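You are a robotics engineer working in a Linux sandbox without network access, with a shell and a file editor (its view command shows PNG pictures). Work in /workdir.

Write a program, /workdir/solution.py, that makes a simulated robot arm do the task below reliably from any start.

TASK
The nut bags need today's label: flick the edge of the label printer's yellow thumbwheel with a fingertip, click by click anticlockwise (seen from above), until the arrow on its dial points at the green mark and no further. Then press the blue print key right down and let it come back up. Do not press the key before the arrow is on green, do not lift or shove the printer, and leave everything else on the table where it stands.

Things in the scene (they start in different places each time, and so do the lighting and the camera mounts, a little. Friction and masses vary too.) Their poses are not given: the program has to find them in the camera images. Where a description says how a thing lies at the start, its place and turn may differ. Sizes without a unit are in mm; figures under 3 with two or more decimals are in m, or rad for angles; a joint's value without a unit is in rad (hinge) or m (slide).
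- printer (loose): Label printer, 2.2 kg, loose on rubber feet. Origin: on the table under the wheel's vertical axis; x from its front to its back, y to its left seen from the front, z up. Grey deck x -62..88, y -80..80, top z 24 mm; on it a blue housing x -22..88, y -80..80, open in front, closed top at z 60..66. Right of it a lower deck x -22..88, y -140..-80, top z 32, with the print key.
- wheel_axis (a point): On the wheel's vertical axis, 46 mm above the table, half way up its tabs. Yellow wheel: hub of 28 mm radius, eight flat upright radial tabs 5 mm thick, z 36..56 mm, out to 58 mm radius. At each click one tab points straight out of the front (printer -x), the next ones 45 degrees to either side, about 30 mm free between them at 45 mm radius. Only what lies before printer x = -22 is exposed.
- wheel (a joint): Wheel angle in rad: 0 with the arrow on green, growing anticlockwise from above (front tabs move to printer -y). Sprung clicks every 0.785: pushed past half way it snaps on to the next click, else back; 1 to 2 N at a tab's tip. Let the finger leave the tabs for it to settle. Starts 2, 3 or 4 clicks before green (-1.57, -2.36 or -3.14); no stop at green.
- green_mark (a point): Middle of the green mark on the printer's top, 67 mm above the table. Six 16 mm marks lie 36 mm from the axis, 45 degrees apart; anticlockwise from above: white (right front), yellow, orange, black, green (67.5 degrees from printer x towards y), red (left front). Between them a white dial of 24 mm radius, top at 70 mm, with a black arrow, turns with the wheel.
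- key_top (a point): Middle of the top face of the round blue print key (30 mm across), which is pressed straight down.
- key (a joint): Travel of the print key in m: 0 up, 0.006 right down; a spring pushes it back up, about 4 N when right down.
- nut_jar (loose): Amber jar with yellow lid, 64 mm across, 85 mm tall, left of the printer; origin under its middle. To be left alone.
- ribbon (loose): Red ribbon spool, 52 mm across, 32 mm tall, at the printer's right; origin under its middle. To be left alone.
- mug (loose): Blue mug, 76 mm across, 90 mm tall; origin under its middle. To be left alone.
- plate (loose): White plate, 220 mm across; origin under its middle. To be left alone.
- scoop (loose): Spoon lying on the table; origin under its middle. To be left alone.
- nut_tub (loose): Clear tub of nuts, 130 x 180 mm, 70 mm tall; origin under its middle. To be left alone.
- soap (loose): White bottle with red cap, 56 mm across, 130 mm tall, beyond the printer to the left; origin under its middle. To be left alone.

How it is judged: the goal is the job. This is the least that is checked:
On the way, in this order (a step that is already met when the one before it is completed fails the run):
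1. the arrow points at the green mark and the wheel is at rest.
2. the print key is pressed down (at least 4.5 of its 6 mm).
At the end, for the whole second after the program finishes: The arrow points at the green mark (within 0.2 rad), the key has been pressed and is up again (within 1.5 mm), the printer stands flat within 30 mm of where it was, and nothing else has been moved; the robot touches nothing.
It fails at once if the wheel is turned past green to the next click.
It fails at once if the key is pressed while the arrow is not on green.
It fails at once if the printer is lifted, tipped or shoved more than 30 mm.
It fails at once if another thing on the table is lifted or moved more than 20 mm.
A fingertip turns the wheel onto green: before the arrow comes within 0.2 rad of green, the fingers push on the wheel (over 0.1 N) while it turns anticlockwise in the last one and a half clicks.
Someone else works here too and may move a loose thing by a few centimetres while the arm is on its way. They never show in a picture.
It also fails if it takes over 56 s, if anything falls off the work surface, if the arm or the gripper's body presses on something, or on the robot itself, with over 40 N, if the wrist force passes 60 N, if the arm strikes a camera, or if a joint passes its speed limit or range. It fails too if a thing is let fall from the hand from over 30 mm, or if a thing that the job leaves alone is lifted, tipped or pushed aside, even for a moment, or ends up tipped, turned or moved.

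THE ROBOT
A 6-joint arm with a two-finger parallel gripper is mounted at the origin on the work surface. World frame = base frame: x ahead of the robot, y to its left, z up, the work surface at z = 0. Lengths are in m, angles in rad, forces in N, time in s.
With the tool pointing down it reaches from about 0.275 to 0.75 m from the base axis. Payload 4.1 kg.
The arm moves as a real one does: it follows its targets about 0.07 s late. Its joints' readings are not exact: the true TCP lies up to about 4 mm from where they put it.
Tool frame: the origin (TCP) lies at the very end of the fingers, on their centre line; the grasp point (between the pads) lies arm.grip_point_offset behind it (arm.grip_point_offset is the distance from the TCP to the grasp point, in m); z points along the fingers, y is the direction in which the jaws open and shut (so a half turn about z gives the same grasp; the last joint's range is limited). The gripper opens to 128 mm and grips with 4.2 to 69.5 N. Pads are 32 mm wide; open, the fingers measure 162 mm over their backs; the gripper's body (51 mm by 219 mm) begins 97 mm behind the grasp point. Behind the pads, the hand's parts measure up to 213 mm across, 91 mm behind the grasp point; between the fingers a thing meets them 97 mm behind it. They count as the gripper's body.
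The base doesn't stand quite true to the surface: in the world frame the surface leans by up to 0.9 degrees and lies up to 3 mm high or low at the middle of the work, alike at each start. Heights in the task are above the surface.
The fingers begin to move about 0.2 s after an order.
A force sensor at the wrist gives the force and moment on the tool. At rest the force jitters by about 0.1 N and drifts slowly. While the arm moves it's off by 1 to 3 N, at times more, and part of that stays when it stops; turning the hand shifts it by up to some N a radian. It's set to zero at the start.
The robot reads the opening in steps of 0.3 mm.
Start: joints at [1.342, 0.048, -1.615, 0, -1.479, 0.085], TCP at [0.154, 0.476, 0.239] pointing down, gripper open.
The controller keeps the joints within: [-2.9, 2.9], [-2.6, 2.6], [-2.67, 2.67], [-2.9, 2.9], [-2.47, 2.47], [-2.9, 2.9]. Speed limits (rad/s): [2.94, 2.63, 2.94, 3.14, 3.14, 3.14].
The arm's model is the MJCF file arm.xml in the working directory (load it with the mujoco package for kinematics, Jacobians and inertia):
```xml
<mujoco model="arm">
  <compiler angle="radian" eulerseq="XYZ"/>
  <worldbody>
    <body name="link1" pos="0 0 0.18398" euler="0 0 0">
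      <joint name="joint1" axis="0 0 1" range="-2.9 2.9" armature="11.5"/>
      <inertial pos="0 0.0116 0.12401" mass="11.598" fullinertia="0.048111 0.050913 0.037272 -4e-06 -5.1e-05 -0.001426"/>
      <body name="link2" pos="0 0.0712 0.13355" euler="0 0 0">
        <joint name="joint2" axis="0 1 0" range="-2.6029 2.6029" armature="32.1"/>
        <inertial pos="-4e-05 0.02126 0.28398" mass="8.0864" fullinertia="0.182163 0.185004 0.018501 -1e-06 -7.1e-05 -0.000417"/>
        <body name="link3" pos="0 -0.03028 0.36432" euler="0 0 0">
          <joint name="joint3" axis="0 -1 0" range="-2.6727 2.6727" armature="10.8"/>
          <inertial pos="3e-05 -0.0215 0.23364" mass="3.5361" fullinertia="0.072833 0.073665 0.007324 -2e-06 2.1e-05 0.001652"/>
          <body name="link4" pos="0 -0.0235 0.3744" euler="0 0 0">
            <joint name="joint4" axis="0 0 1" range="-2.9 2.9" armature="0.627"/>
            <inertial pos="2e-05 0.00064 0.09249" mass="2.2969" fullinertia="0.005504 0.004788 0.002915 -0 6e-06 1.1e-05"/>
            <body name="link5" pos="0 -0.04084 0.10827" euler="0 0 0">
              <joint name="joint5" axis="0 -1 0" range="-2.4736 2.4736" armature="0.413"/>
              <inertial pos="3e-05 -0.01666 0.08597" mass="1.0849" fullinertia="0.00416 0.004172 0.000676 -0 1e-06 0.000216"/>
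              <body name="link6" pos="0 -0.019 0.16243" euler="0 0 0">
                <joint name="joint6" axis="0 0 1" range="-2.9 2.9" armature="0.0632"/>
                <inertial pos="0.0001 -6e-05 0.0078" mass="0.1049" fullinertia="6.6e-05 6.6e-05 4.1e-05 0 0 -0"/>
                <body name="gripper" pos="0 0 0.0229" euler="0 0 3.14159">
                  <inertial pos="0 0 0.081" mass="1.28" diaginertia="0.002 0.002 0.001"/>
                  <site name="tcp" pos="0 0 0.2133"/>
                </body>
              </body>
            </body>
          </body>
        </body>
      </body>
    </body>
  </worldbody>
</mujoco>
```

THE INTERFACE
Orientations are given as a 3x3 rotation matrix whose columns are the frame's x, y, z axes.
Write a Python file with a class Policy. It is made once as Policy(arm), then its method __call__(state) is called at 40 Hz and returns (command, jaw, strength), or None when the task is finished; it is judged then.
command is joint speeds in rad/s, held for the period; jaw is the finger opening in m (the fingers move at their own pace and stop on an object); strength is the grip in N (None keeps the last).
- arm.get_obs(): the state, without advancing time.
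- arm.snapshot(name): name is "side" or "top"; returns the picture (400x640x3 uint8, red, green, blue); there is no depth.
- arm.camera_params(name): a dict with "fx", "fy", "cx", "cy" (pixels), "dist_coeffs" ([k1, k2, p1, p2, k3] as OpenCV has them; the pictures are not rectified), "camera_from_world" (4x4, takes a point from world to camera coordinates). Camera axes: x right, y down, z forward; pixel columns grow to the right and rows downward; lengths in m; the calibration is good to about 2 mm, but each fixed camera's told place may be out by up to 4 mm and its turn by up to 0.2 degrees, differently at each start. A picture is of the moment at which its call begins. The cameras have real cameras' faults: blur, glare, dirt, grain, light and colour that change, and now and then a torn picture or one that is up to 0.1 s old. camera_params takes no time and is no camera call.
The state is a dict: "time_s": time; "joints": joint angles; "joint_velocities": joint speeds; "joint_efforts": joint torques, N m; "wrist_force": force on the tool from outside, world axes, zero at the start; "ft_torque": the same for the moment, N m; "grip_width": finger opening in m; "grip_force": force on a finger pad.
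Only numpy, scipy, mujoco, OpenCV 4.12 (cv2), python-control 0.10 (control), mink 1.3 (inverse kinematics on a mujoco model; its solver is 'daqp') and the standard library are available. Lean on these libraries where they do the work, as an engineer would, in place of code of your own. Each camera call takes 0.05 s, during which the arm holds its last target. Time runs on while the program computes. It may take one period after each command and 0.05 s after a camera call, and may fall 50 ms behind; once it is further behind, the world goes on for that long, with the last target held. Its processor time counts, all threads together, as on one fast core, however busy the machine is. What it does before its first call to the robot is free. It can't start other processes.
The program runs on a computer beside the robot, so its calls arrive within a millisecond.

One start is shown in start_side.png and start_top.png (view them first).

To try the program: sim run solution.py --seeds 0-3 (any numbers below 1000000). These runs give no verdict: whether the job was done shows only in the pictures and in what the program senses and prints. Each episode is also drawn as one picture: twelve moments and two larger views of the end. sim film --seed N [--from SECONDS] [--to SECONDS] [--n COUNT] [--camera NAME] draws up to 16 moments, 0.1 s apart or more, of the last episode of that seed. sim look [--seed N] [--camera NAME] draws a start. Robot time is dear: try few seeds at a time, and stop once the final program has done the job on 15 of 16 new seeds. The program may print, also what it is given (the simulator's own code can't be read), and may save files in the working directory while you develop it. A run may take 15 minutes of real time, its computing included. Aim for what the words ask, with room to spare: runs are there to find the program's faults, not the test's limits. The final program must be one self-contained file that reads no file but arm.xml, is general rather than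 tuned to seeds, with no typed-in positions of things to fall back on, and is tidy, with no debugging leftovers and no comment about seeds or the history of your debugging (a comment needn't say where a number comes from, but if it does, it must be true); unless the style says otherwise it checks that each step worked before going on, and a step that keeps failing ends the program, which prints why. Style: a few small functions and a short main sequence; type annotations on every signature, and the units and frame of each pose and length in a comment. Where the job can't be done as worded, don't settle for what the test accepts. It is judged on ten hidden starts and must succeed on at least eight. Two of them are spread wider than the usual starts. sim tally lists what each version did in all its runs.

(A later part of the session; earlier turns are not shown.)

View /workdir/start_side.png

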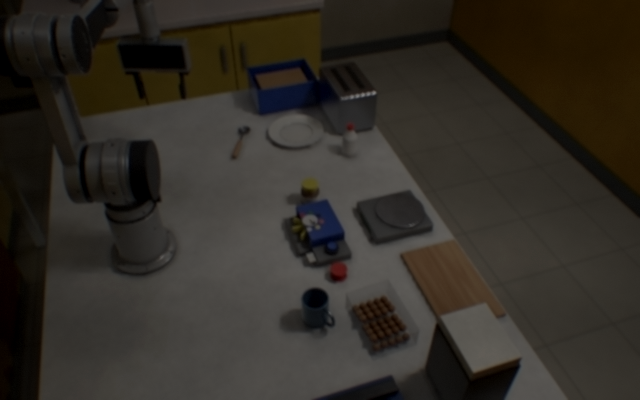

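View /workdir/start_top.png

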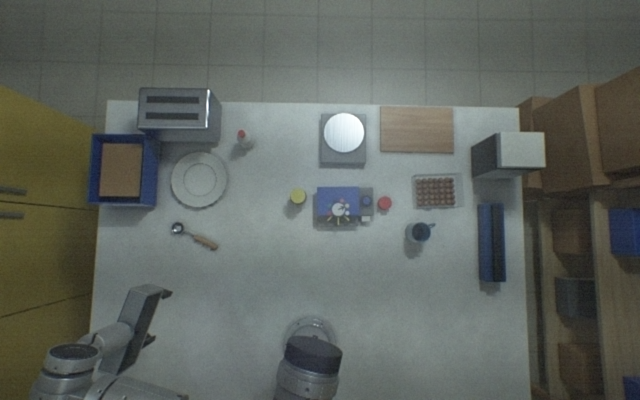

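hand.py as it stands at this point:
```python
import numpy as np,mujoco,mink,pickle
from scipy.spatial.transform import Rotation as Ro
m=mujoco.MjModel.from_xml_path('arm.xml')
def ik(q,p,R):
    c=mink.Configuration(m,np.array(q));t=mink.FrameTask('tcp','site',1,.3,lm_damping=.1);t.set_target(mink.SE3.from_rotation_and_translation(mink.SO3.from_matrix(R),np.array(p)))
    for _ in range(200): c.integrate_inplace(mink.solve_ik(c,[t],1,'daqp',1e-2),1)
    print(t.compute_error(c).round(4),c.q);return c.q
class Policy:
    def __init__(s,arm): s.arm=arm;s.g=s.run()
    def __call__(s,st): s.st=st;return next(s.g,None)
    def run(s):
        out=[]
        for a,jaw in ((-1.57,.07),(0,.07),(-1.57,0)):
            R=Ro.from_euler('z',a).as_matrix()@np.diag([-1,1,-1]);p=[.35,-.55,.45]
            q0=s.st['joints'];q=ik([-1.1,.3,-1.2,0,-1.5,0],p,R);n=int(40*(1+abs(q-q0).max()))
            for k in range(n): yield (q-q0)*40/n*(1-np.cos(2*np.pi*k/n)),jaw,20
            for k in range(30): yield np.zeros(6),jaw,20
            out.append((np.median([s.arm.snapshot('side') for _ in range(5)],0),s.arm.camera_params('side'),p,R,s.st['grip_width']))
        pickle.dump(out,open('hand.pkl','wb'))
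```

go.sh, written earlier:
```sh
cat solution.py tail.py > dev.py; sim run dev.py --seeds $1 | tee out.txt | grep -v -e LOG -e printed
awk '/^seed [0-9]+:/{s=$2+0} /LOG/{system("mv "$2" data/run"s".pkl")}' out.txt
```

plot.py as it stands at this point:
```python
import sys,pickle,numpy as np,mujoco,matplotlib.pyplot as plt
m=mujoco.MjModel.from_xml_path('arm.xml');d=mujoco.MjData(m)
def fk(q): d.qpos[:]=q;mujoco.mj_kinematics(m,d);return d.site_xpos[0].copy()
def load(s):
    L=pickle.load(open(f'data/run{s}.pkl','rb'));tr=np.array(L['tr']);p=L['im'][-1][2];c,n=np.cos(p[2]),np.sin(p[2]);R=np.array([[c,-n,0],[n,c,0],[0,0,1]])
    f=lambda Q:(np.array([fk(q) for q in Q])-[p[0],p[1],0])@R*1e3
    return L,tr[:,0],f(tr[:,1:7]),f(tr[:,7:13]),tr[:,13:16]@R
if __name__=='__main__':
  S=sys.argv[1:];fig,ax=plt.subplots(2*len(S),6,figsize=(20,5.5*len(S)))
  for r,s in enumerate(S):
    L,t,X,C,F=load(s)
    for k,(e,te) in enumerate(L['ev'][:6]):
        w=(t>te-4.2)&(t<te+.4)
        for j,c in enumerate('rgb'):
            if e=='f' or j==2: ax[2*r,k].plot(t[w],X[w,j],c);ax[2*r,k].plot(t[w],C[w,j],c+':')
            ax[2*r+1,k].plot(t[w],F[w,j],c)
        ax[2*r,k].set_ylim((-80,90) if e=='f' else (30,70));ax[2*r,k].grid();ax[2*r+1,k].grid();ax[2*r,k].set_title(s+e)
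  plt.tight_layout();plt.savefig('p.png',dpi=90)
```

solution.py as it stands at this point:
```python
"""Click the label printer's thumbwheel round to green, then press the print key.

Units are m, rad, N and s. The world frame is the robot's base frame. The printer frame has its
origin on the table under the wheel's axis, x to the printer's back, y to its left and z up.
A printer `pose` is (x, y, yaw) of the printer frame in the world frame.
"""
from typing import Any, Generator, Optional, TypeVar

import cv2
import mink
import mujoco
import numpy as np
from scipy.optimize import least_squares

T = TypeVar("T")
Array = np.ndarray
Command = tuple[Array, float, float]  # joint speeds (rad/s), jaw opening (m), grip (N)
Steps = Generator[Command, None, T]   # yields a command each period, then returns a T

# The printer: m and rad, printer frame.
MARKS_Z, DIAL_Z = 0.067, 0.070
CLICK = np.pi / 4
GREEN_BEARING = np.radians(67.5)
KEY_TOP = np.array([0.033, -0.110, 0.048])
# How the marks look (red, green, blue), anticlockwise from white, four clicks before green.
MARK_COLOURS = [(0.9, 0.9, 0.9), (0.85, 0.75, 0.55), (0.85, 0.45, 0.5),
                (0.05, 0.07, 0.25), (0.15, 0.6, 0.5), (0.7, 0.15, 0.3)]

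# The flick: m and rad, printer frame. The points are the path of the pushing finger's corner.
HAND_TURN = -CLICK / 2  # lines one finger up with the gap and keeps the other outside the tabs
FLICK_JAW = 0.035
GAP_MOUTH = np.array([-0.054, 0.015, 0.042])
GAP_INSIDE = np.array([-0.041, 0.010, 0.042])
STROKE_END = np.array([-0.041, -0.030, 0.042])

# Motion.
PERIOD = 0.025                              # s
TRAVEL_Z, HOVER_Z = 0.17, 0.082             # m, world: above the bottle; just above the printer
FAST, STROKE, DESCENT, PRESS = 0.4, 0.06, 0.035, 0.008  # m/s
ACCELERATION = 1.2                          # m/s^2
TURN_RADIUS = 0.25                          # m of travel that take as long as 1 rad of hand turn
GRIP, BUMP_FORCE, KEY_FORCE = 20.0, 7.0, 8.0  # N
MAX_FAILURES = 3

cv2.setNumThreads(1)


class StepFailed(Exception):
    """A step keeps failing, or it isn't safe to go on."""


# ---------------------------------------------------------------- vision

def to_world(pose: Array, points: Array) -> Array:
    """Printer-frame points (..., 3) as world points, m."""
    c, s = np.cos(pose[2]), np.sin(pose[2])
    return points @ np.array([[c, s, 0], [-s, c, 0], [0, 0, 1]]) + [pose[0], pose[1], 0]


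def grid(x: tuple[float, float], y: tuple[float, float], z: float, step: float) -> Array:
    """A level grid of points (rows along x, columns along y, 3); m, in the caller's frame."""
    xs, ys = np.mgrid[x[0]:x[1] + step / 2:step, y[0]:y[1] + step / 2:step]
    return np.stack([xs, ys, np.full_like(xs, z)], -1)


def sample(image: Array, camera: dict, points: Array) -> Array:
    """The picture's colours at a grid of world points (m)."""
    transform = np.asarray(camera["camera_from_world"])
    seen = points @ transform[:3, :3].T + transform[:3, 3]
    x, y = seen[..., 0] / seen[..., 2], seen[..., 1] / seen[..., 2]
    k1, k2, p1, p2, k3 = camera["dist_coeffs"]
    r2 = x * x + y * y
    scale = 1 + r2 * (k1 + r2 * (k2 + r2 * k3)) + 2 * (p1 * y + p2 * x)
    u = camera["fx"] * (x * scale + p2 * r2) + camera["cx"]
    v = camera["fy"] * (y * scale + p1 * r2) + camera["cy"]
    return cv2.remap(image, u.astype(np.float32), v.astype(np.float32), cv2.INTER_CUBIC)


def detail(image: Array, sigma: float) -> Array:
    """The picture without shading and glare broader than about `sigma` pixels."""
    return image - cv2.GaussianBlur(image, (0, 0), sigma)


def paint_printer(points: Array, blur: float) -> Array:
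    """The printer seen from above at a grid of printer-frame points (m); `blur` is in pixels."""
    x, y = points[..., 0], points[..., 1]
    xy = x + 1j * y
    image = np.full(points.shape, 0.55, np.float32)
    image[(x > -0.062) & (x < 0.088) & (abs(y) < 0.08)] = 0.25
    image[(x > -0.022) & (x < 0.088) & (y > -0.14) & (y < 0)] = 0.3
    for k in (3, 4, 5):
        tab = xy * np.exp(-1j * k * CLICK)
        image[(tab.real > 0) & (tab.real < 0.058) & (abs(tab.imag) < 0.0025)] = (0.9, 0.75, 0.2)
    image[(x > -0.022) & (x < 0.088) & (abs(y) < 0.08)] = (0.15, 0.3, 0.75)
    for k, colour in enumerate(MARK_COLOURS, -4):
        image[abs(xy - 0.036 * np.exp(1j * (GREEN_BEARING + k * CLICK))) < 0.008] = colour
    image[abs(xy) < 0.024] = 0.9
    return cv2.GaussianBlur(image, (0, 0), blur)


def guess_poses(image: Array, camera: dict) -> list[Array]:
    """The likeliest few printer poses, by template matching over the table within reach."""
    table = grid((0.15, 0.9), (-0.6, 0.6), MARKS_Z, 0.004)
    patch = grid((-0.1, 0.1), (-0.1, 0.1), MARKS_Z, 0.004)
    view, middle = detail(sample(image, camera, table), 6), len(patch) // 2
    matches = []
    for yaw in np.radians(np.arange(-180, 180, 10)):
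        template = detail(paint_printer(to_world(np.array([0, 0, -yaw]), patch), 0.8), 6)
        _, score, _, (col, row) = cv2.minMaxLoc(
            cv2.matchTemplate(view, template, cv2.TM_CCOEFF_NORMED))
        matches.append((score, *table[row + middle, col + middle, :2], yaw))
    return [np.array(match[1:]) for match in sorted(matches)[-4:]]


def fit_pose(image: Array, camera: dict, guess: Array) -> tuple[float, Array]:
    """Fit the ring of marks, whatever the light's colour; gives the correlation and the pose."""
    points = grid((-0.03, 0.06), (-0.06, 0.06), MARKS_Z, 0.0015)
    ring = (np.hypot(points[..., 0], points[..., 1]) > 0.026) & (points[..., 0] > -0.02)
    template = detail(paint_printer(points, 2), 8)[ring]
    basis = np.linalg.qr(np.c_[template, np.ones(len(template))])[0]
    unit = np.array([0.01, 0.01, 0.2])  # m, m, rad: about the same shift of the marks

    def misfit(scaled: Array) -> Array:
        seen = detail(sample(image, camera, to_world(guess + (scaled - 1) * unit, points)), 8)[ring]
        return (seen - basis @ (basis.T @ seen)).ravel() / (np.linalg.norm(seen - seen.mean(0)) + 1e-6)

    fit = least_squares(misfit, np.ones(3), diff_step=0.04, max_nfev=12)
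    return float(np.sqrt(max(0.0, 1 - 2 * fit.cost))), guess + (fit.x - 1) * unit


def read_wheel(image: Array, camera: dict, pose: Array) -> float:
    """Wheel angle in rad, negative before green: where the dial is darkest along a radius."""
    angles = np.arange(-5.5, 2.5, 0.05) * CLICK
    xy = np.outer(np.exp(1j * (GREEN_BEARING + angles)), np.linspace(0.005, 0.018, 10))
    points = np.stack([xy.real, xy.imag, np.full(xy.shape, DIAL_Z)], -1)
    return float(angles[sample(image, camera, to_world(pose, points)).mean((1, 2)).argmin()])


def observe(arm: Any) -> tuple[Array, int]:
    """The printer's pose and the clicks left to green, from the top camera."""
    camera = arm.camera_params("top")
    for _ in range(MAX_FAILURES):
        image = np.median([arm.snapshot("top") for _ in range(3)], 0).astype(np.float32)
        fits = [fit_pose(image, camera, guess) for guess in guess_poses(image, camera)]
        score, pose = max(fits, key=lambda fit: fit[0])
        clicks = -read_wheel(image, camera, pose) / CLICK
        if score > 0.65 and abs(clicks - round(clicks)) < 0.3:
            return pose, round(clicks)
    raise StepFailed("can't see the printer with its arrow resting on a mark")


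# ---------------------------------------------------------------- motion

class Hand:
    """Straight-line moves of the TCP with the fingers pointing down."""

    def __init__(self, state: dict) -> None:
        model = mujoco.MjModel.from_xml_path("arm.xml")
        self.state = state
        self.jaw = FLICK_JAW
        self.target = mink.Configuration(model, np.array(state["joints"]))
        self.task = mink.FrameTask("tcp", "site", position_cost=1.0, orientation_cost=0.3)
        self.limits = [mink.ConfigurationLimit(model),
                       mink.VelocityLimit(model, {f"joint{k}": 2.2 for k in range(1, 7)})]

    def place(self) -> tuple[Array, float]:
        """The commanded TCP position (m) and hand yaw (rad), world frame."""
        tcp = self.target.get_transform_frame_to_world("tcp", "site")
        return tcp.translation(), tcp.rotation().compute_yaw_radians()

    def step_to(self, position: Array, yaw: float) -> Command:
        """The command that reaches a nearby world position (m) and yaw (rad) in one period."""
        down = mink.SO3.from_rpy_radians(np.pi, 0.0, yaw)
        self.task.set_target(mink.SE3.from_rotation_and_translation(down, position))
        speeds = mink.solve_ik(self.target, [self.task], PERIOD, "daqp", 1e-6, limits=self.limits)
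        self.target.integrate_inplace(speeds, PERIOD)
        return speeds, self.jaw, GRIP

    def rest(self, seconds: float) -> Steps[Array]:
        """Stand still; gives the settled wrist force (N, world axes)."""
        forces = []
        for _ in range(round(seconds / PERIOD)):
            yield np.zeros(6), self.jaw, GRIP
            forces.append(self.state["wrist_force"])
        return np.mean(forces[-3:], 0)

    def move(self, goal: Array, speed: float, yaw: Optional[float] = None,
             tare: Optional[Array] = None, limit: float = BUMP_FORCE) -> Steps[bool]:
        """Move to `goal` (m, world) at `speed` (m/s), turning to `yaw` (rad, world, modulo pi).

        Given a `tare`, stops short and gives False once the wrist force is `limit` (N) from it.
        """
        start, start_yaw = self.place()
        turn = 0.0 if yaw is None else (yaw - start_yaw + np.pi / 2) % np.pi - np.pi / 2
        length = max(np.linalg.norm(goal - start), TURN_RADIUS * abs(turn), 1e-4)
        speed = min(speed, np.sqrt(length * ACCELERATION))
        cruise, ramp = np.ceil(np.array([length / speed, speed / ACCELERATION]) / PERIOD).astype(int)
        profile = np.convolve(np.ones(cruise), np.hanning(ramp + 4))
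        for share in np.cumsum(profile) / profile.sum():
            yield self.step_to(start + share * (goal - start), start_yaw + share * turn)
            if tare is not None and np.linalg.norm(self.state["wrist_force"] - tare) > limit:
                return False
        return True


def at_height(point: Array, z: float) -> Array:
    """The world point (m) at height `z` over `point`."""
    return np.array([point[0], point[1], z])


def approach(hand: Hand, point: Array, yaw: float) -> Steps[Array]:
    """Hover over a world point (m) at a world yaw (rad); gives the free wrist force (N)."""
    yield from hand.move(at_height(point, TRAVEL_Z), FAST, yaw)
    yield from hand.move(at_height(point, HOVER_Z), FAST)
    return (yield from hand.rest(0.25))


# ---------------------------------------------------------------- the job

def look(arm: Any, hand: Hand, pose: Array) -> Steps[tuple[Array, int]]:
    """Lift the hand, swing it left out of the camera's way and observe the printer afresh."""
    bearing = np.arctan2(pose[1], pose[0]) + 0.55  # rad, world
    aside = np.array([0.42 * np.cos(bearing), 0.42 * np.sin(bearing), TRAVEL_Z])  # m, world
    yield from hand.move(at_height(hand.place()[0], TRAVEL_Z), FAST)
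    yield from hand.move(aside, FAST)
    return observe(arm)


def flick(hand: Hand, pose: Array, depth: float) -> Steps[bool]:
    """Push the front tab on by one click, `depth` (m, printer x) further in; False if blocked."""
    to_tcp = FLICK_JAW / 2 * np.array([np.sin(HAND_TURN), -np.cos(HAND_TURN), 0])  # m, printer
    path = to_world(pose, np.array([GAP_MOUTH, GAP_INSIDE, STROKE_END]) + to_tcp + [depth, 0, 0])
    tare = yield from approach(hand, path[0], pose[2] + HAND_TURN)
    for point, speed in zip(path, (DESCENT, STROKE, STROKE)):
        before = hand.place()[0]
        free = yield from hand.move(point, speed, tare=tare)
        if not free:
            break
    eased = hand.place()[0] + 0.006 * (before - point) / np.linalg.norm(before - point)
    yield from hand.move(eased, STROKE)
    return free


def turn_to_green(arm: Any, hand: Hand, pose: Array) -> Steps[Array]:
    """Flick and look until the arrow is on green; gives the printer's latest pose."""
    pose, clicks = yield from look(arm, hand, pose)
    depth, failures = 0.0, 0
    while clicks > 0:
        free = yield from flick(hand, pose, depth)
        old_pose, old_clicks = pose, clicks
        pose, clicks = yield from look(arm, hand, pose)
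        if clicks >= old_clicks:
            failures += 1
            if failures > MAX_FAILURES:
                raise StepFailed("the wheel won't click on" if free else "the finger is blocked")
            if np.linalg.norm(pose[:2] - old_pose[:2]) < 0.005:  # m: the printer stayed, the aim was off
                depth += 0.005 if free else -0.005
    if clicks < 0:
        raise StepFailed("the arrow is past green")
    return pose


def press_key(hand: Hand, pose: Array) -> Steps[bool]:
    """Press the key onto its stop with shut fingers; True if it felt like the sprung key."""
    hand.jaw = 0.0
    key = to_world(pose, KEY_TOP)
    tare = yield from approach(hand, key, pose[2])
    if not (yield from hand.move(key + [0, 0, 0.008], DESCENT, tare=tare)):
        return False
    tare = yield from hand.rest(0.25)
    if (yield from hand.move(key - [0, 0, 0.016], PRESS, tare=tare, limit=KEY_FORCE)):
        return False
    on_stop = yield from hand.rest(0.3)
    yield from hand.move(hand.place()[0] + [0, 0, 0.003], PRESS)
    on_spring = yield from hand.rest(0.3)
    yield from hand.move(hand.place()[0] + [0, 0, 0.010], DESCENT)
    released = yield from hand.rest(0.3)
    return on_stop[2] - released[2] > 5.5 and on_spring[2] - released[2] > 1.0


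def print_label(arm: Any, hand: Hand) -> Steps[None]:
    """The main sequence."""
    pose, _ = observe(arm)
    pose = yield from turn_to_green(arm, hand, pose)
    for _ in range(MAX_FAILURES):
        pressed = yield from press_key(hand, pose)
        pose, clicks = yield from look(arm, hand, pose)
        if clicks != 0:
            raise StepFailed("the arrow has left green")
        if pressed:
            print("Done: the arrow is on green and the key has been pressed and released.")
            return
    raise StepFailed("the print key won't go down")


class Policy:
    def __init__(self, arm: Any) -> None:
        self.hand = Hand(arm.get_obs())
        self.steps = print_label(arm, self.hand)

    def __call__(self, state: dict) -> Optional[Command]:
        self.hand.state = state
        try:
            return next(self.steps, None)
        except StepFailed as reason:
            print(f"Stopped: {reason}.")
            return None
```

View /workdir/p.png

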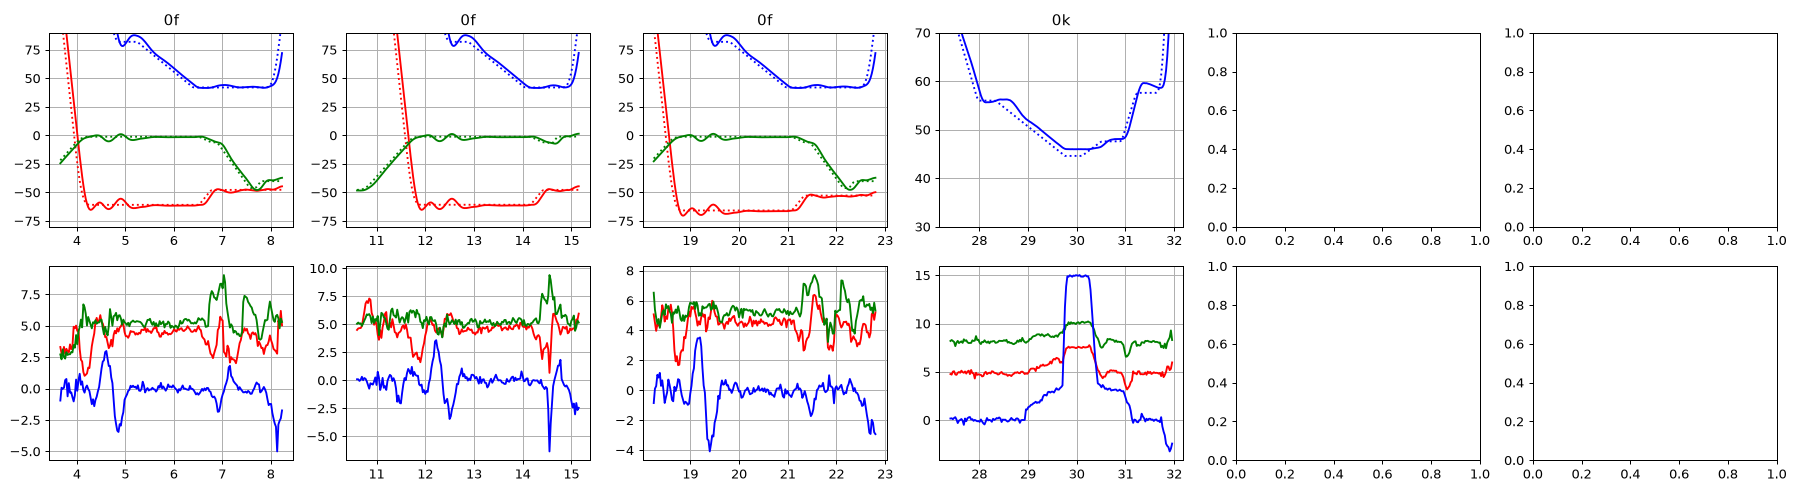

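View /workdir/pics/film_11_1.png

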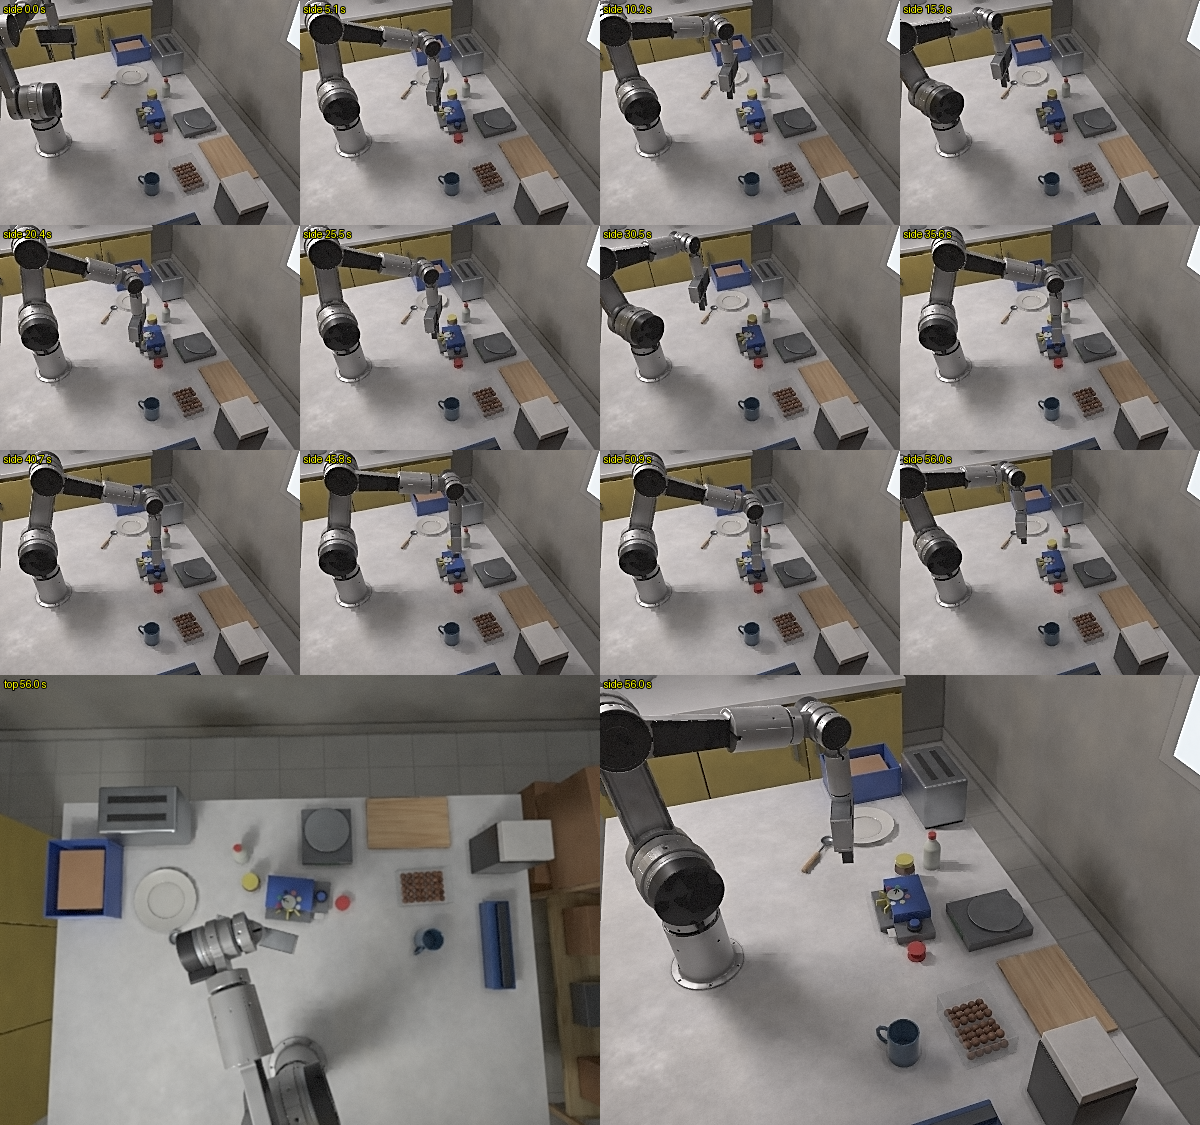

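```bash
cd /workdir; cat > idn.py <<'E'
import pickle,numpy as np
from scipy import signal,optimize
tr=np.array(pickle.load(open('data/run0.pkl','rb'))['tr']);w=(tr[:,0]>17.5)&(tr[:,0]<24.2);tr=tr[w];t=np.arange(len(tr))*.025;print(np.ptp(np.diff(tr[:,0])))
for j in (0,1,2,4,5):
    u=tr[:,7+j]-tr[0,7+j];y=tr[:,1+j]-tr[0,7+j]
    f=lambda p:signal.lsim(([p[2]*p[0]**2,p[0]**2],[1,2*p[1]*p[0],p[0]**2]),np.interp(t-p[3],t,u),t)[1]-y
    r=optimize.least_squares(f,[11,.4,0.01,.02]);print(j,r.x.round(3),r.fun.std())
E
python3 idn.py; python3 -c "
import cv2;print(cv2.imread('pics/look_1.png').shape)"
mkdir -p stills; for s in $(seq 100 199); do p=$(sim look --seed $s --camera top | awk '/picture/{print $2}'); cp $p stills/$s.png; done
cat > vt.py <<'E'
from solution import *
import pickle,glob
cam=pickle.load(open('data/s0.pkl','rb'))['top_p'];o=[];R=[]
for f in sorted(glob.glob('stills/*.png')):
    im=cv2.imread(f)[...,::-1].astype(np.float32)
    s,p=max([fit_pose(im,cam,g) for g in guess_poses(im,cam)],key=lambda f:f[0]);c=-read_wheel(im,cam,p)/CLICK;R.append([s,*p,c-round(c),c])
    v=sample(im,cam,to_world(p,grid((-.07,.09),(-.08,.08),.067,.001)))[::-1,::-1];v=np.clip(v*250/v.max(),0,255).astype(np.uint8).copy()
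    cv2.putText(v,'%s %.2f %.2f'%(f[7:10],s,c),(2,14),0,.5,(255,255,0));o.append(v)
R=np.array(R);print(R.min(0).round(3),R.max(0).round(3),np.sort(R[:,0])[:8])
cv2.imwrite('r.png',np.vstack([np.hstack(o[k:k+10]) for k in range(0,100,10)])[...,::-1])
E
python3 vt.py
```

View /workdir/r.png

```text
3.552713678800501e-15
0 [15.143  0.558 -0.028 -0.033] 0.000660439581808405
1 [13.346  0.409 -0.029 -0.019] 0.002355494240769539
2 [ 1.6141e+01  4.2500e-01 -1.0000e-03  1.2000e-02] 0.0015970254388786096
4 [17.816  0.861 -0.047 -0.075] 0.0006017168118466515
5 [ 3.99418e+02  9.49200e+00 -2.30000e-02 -2.00000e-03] 0.0002187192783343322
(400, 640, 3)
[ 0.874  0.445 -0.257 -3.046 -0.15   1.9  ] [0.964 0.662 0.177 3.067 0.15  4.15 ] [0.87390353 0.92567986 0.92679937 0.92708323 0.92800767 0.92863097
 0.93463244 0.93574161]
```

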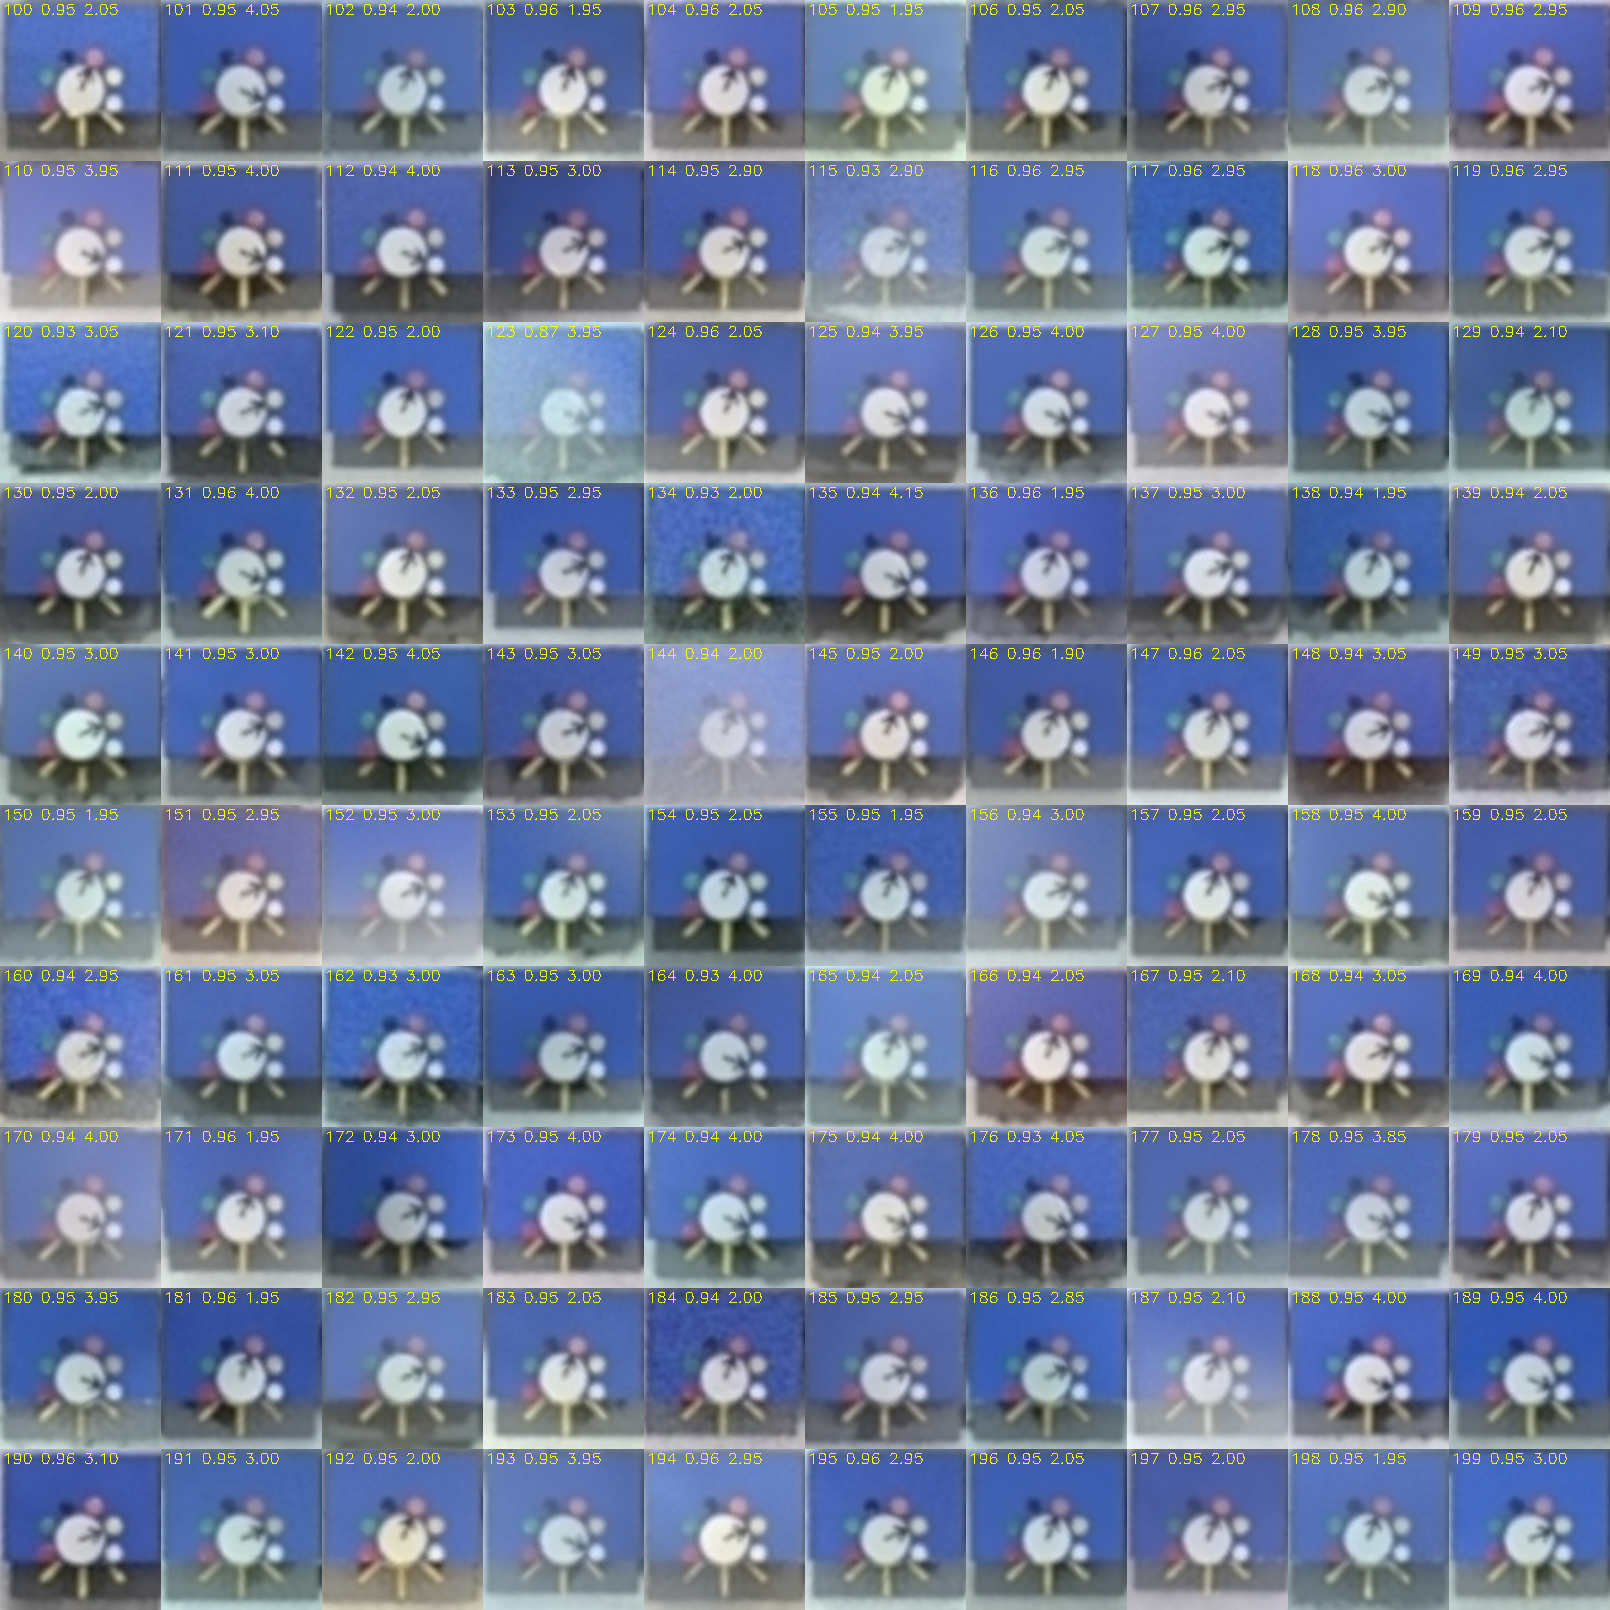

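```bash
cd /workdir; cat > ed.py <<'E'
s=open('solution.py').read()
a=s.index('# The flick: m');b=s.index('cv2.setNumThreads')
s=s[:a]+'''# Feeling for the housing with shut fingers: m, printer frame.
HOUSING_CORNER = np.array([-0.022, -0.080, 0.056])  # front right edge, higher than the key
FINGERS_HALF = np.array([0.016, 0.015, 0.0])
FEEL_RANGE = 0.018  # more than the camera's and the arm's errors together

# The flick: m and rad, printer frame. The points are the path of the pushing finger's corner.
HAND_TURN = -CLICK / 2  # lines one finger up with the gap and keeps the other outside the tabs
FLICK_JAW = 0.035
FLICK_PATH = np.array([[-0.047, 0.013, 0.070],    # over the gap left of the front tab
                       [-0.044, 0.011, 0.044],    # down in the gap
                       [-0.042, -0.029, 0.044],   # the tab pushed well past half way
                       [-0.048, -0.027, 0.070]])  # up out of the tabs

# Motion.
PERIOD = 0.025                   # s
TRAVEL_Z, HOVER_Z = 0.165, 0.080  # m, world: above the bottle; just above the printer
FAST, STROKE, DESCENT, CREEP = 0.45, 0.06, 0.035, 0.011  # m/s
ACCELERATION = 0.7               # m/s^2
TURN_RADIUS = 0.25               # m of travel that take as long as 1 rad of hand turn
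GRIP, TOUCH_FORCE, KEY_FORCE, BUMP_FORCE = 20.0, 3.0, 7.5, 9.0  # N
MAX_FAILURES = 3

'''+s[b:]
s=s.replace('-0.110, 0.048]','-0.110, 0.050]')
s=s.replace('''then press the print key.

''','''then press the print key.

The top camera finds the printer and reads its arrow. Two light touches on the housing take out
the camera's and the arm's position errors. One finger then flicks the tabs, and the camera
checks the arrow before the last click and again before the key is pressed.

''',1)
a=s.index('class Hand:');b=s.index('class Policy')
s=s[:a]+'''class Hand:
    """Straight-line moves of the TCP with the fingers pointing down."""

    def __init__(self, state: dict) -> None:
        self.model = mujoco.MjModel.from_xml_path("arm.xml")
        self.state = state
        self.jaw = 0.0  # m
        self.target = mink.Configuration(self.model, np.array(state["joints"]))
        self.task = mink.FrameTask("tcp", "site", 1.0, 0.3, lm_damping=0.1)
        self.limits = [mink.ConfigurationLimit(self.model),
                       mink.VelocityLimit(self.model, {f"joint{k}": 2.0 for k in range(1, 7)})]

    def place(self) -> tuple[Array, float]:
        """The commanded TCP position (m) and hand yaw (rad), world frame."""
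        tcp = self.target.get_transform_frame_to_world("tcp", "site")
        return tcp.translation(), tcp.rotation().compute_yaw_radians()

    def measured(self) -> Array:
        """The TCP position by the joints' readings: m, world frame."""
        joints = mink.Configuration(self.model, np.array(self.state["joints"]))
        return joints.get_transform_frame_to_world("tcp", "site").translation()

    def turn_towards(self, goal: Array, yaw: float) -> float:
        """The turn (rad) to a world `yaw`, modulo pi, that suits joint 6 at `goal` (m, world)."""
        start, start_yaw = self.place()
        turn = (yaw - start_yaw + np.pi / 2) % np.pi - np.pi / 2
        swing = np.arctan2(goal[1], goal[0]) - np.arctan2(start[1], start[0])
        joint6 = self.target.q[5] + swing - turn
        return turn + np.pi * np.sign(joint6) if abs(joint6) > 2.0 else turn

    def step_to(self, position: Array, yaw: float) -> Command:
        """The command that reaches a nearby world position (m) and yaw (rad) in one period."""
        down = mink.SO3.from_rpy_radians(np.pi, 0.0, yaw)
        self.task.set_target(mink.SE3.from_rotation_and_translation(down, position))
        speeds = mink.solve_ik(self.target, [self.task], PERIOD, "daqp", 1e-4, limits=self.limits)
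        self.target.integrate_inplace(speeds, PERIOD)
        return speeds, self.jaw, GRIP

    def rest(self, seconds: float) -> Steps[Array]:
        """Stand still; gives the settled wrist force (N, world axes)."""
        forces = []
        for _ in range(round(seconds / PERIOD)):
            yield np.zeros(6), self.jaw, GRIP
            forces.append(self.state["wrist_force"])
        return np.mean(forces[-4:], 0)

    def move(self, goal: Array, speed: float, turn: float = 0.0,
             tare: Optional[Array] = None, limit: float = BUMP_FORCE) -> Steps[bool]:
        """Move to `goal` (m, world) at `speed` (m/s), turning the hand by `turn` (rad, world z).

        Given the free force `tare`, stops short and gives False once resisted by `limit` (N).
        """
        start, start_yaw = self.place()
        length = max(np.linalg.norm(goal - start), TURN_RADIUS * abs(turn), 1e-4)
        speed = min(speed, np.sqrt(length * ACCELERATION))
        ramp = min(0.1 + 3 * speed, 0.5)  # s: a ramp as long as the arm's ringing cancels it
        profile = np.convolve(np.ones(int(length / speed / PERIOD) + 1), np.ones(int(ramp / PERIOD)))
        for share in np.cumsum(profile) / profile.sum():
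            yield self.step_to(start + share * (goal - start), start_yaw + share * turn)
            if tare is not None and (tare - self.state["wrist_force"]) @ unit(goal - start) > limit:
                return False
        return True


def unit(vector: Array) -> Array:
    """The vector's direction."""
    return vector / (np.linalg.norm(vector) + 1e-9)


def at_height(point: Array, z: float) -> Array:
    """The world point (m) at height `z` over `point`."""
    return np.array([point[0], point[1], z])


def advance(hand: Hand, goal: Array, speed: float, tare: Array) -> Steps[bool]:
    """Move to `goal` (m, world) at `speed` (m/s); if blocked, back off and give False."""
    heading = unit(goal - hand.place()[0])
    free = yield from hand.move(goal, speed, tare=tare)
    if not free:
        yield from hand.move(hand.measured() - 0.003 * heading, STROKE)
    return free


def touch(hand: Hand, goal: Array, force: float) -> Steps[Optional[Array]]:
    """Creep towards `goal` (m, world) until resisted by `force` (N); gives where, or None."""
    heading = unit(goal - hand.place()[0])
    tare = yield from hand.rest(0.3)
    while not (yield from hand.move(goal, CREEP, tare=tare, limit=force)):
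        contact = hand.measured()
        if (tare - (yield from hand.rest(0.125))) @ heading > force:
            return contact
    return None


def hover(hand: Hand, point: Array, yaw: float, jaw: float) -> Steps[Array]:
    """Stand over a world point (m) at a world yaw (rad), `jaw` (m) open; gives the free force."""
    height = max(hand.place()[0][2], HOVER_Z)
    hand.jaw = jaw
    yield from hand.move(at_height(point, height), FAST, hand.turn_towards(point, yaw))
    yield from hand.move(at_height(point, HOVER_Z), FAST)
    return (yield from hand.rest(0.25))


# ---------------------------------------------------------------- the job

def look(arm: Any, hand: Hand, pose: Array) -> Steps[tuple[Array, int]]:
    """Lift the hand, swing it left out of the camera's way and observe the printer afresh."""
    bearing = np.arctan2(pose[1], pose[0]) + 0.6  # rad, world
    aside = np.array([0.42 * np.cos(bearing), 0.42 * np.sin(bearing), TRAVEL_Z])  # m, world
    here, _ = hand.place()
    yield from hand.move(at_height(here, max(here[2], TRAVEL_Z)), FAST)
    yield from hand.move(aside, FAST)
    yield from hand.rest(PERIOD)
    return observe(arm)


def feel_offset(hand: Hand, pose: Array) -> Steps[Optional[Array]]:
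    """Touch the housing's right side, then its front; gives what to add to `pose`, or None."""
    back, left = to_world(pose * [0, 0, 1], np.eye(3)[:2])  # the printer's x and y, world axes
    corner = to_world(pose, HOUSING_CORNER - FINGERS_HALF)  # m, world: TCP flush with both faces
    beside = corner + FEEL_RANGE * (back - left)
    tare = yield from hover(hand, beside, pose[2], 0.0)
    if not (yield from advance(hand, beside, DESCENT, tare)):
        return None
    side = yield from touch(hand, beside + 2 * FEEL_RANGE * left, TOUCH_FORCE)
    if side is None:
        return None
    offset = (side - corner) @ left * left
    clear = corner + offset - 0.006 * left
    ahead = corner + offset + 0.020 * left - FEEL_RANGE * back
    yield from hand.move(clear + FEEL_RANGE * back, STROKE)
    for point in (clear - FEEL_RANGE * back, ahead):
        if not (yield from advance(hand, point, STROKE, tare)):
            return None
    front = yield from touch(hand, ahead + 2 * FEEL_RANGE * back, TOUCH_FORCE)
    if front is None:
        return None
    yield from hand.move(front - 0.005 * back, STROKE)
    yield from hand.move(at_height(front - 0.010 * back, HOVER_Z), FAST)
    return offset + (front - corner) @ back * back


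def flick(hand: Hand, pose: Array, count: int) -> Steps[bool]:
    """Push the front tab on by one click, `count` times; False if the finger is blocked."""
    to_tcp = FLICK_JAW / 2 * np.array([np.sin(HAND_TURN), -np.cos(HAND_TURN), 0])  # m, printer
    over, gap, pushed, out = to_world(pose, FLICK_PATH + to_tcp)
    tare = yield from hover(hand, over, pose[2] + HAND_TURN, FLICK_JAW)
    for done in range(count):
        if done:
            yield from hand.move(over, FAST)
            tare = yield from hand.rest(0.2)
        for point, speed in ((gap, DESCENT), (pushed, STROKE), (out, STROKE)):
            if not (yield from advance(hand, point, speed, tare)):
                return False
    return True


def press_key(hand: Hand, pose: Array) -> Steps[bool]:
    """Press the key onto its stop with shut fingers; True if it then follows them back up."""
    key = to_world(pose, KEY_TOP)
    tare = yield from hover(hand, key, pose[2], 0.0)
    if not (yield from advance(hand, key + [0, 0, 0.009], DESCENT, tare)):
        return False
    stop = yield from touch(hand, key - [0, 0, 0.015], KEY_FORCE)
    if stop is None:
        return False
    yield from hand.rest(0.2)
    yield from hand.move(stop + [0, 0, 0.002], CREEP)
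    on_spring = yield from hand.rest(0.3)
    yield from hand.move(stop + [0, 0, 0.012], DESCENT)
    released = yield from hand.rest(0.3)
    return bool(on_spring[2] - released[2] > 1.0)


def print_label(arm: Any, hand: Hand) -> Steps[None]:
    """The main sequence: all clicks but the last, the last click, the key; a look after each."""
    pose, clicks = yield from look(arm, hand, observe(arm)[0])
    offset, failures = None, 0
    while clicks >= 0:
        if offset is None:
            offset = yield from feel_offset(hand, pose)
        if offset is None:
            step, worked, expected = "feeling for the housing", False, clicks
        elif clicks > 0:
            step, expected = "flicking the wheel", min(1, clicks - 1)
            worked = yield from flick(hand, pose + offset, clicks - expected)
        else:
            step, expected = "pressing the key", 0
            worked = yield from press_key(hand, pose + offset)
        old_pose, old_clicks = pose, clicks
        pose, clicks = yield from look(arm, hand, pose)
        if not worked or clicks != expected:
            offset, failures = None, failures + 1
            if failures >= MAX_FAILURES:
                raise StepFailed(f"too many failed steps, the last while {step}")
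        elif old_clicks == 0:
            print("Done: the arrow is on green and the key has been pressed and released.")
            return
        elif np.linalg.norm(pose[:2] - old_pose[:2]) > 0.004:  # m: the offset may include the move
            offset = None
    raise StepFailed("the arrow is past green")


'''+s[b:]
s=s.replace('''    unit = np.array([0.01''','''    scale = np.array([0.01''').replace('- 1) * unit','- 1) * scale')
open('solution.py','w').write(s)
E
python3 ed.py
cat >> tail.py <<'E'
_fo=feel_offset
def feel_offset(h,p):
    r=yield from _fo(h,p); LOG['ev'].append(('o',h.state['time_s'])); LOG['off']=r
    print('  offset %.1f'%h.state['time_s'],None if r is None else ((r[:2]*1e3).round(1),(to_world(p*[0,0,-1],r)[:2]*1e3).round(1))); return r
E
sed -i "s/p=L\['im'\]\[-1\]\[2\];/p=L['im'][-1][2]+(L['off'] if L['off'] is not None else 0);/; s/e=='f' or/e!='k' or/; s/(-80,90) if e=='f' else (30,70)/(-120,90) if e!='k' else (30,70)/; s/te-4.2/te-(7 if k<2 else 4.2)/; s/len(S),6/len(S),4/; s/\[:6\]/[-4:]/" plot.py
sh go.sh 1-3; python3 plot.py 1 2 3
```

View /workdir/p.png

```text
seed 1: ran (50.6 s, 1.82 s of it while the program computed)
  peaks (forces smoothed over 0.04 s; joint_speed as a share of its limit): {'wrist_N': 20.96, 'joint_speed': 0.47}
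    look 0.5 [ 0.5567  0.0264 -0.1158] 2
    look 2.4 [ 0.5567  0.0262 -0.1124] 2
      offset 12.3 (array([ 0.5, -8.2]), array([ 1.4, -8.1]))
      flick False
    look 18.1 [ 0.5568  0.0263 -0.1137] 2
      offset 28.0 (array([ 0.5, -8.2]), array([ 1.5, -8.1]))
      flick False
    look 33.7 [ 0.5568  0.0262 -0.1153] 2
      offset 43.7 (array([ 0.6, -8.3]), array([ 1.5, -8.1]))
      flick False
    look 49.3 [ 0.5568  0.0263 -0.1144] 2
    Stopped: too many failed steps, the last while flicking the wheel.
seed 2: ran (56.31 s, 1.53 s of it while the program computed)
  peaks (forces smoothed over 0.04 s; joint_speed as a share of its limit): {'wrist_N': 14.15, 'joint_speed': 0.55}
    look 0.5 [ 0.5358 -0.0692  2.0332] 3
    look 2.5 [ 0.5359 -0.0693  2.036 ] 3
      offset 14.2 (array([-7.9, -0.1]), array([3.5, 7.1]))
      flick False
    look 20.9 [ 0.5358 -0.0692  2.0334] 2
      offset 32.7 (array([-7.9,  0.1]), array([3.6, 7.1]))
      flick False
    look 39.4 [ 0.5358 -0.069   2.0331] 1
      offset 51.1 (array([-8. , -0.1]), array([3.4, 7.2]))
    TIMEOUT
seed 3: ran (51.05 s, 1.88 s of it while the program computed)
  peaks (forces smoothed over 0.04 s; joint_speed as a share of its limit): {'wrist_N': 20.77, 'joint_speed': 0.48}
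    look 0.6 [ 0.5602  0.0453 -0.2489] 4
    look 2.3 [ 0.5602  0.0453 -0.2487] 4
      offset 12.4 (array([-4.4,  1.2]), array([-4.5,  0. ]))
      flick False
    look 18.1 [ 0.5602  0.0453 -0.2491] 4
      offset 28.2 (array([-4.4,  1.2]), array([-4.5,  0.1]))
      flick False
    look 34.0 [ 0.5603  0.0453 -0.2489] 4
      offset 44.0 (array([-4.4,  1.2]), array([-4.5,  0.1]))
      flick False
    look 49.8 [ 0.5603  0.0453 -0.2495] 4
    Stopped: too many failed steps, the last while flicking the wheel.
seed 1 drawn, picture: /workdir/pics/film_14_1.png
seed 2 drawn, picture: /workdir/pics/film_14_2.png
seed 3 drawn, picture: /workdir/pics/film_14_3.png
3 run
```

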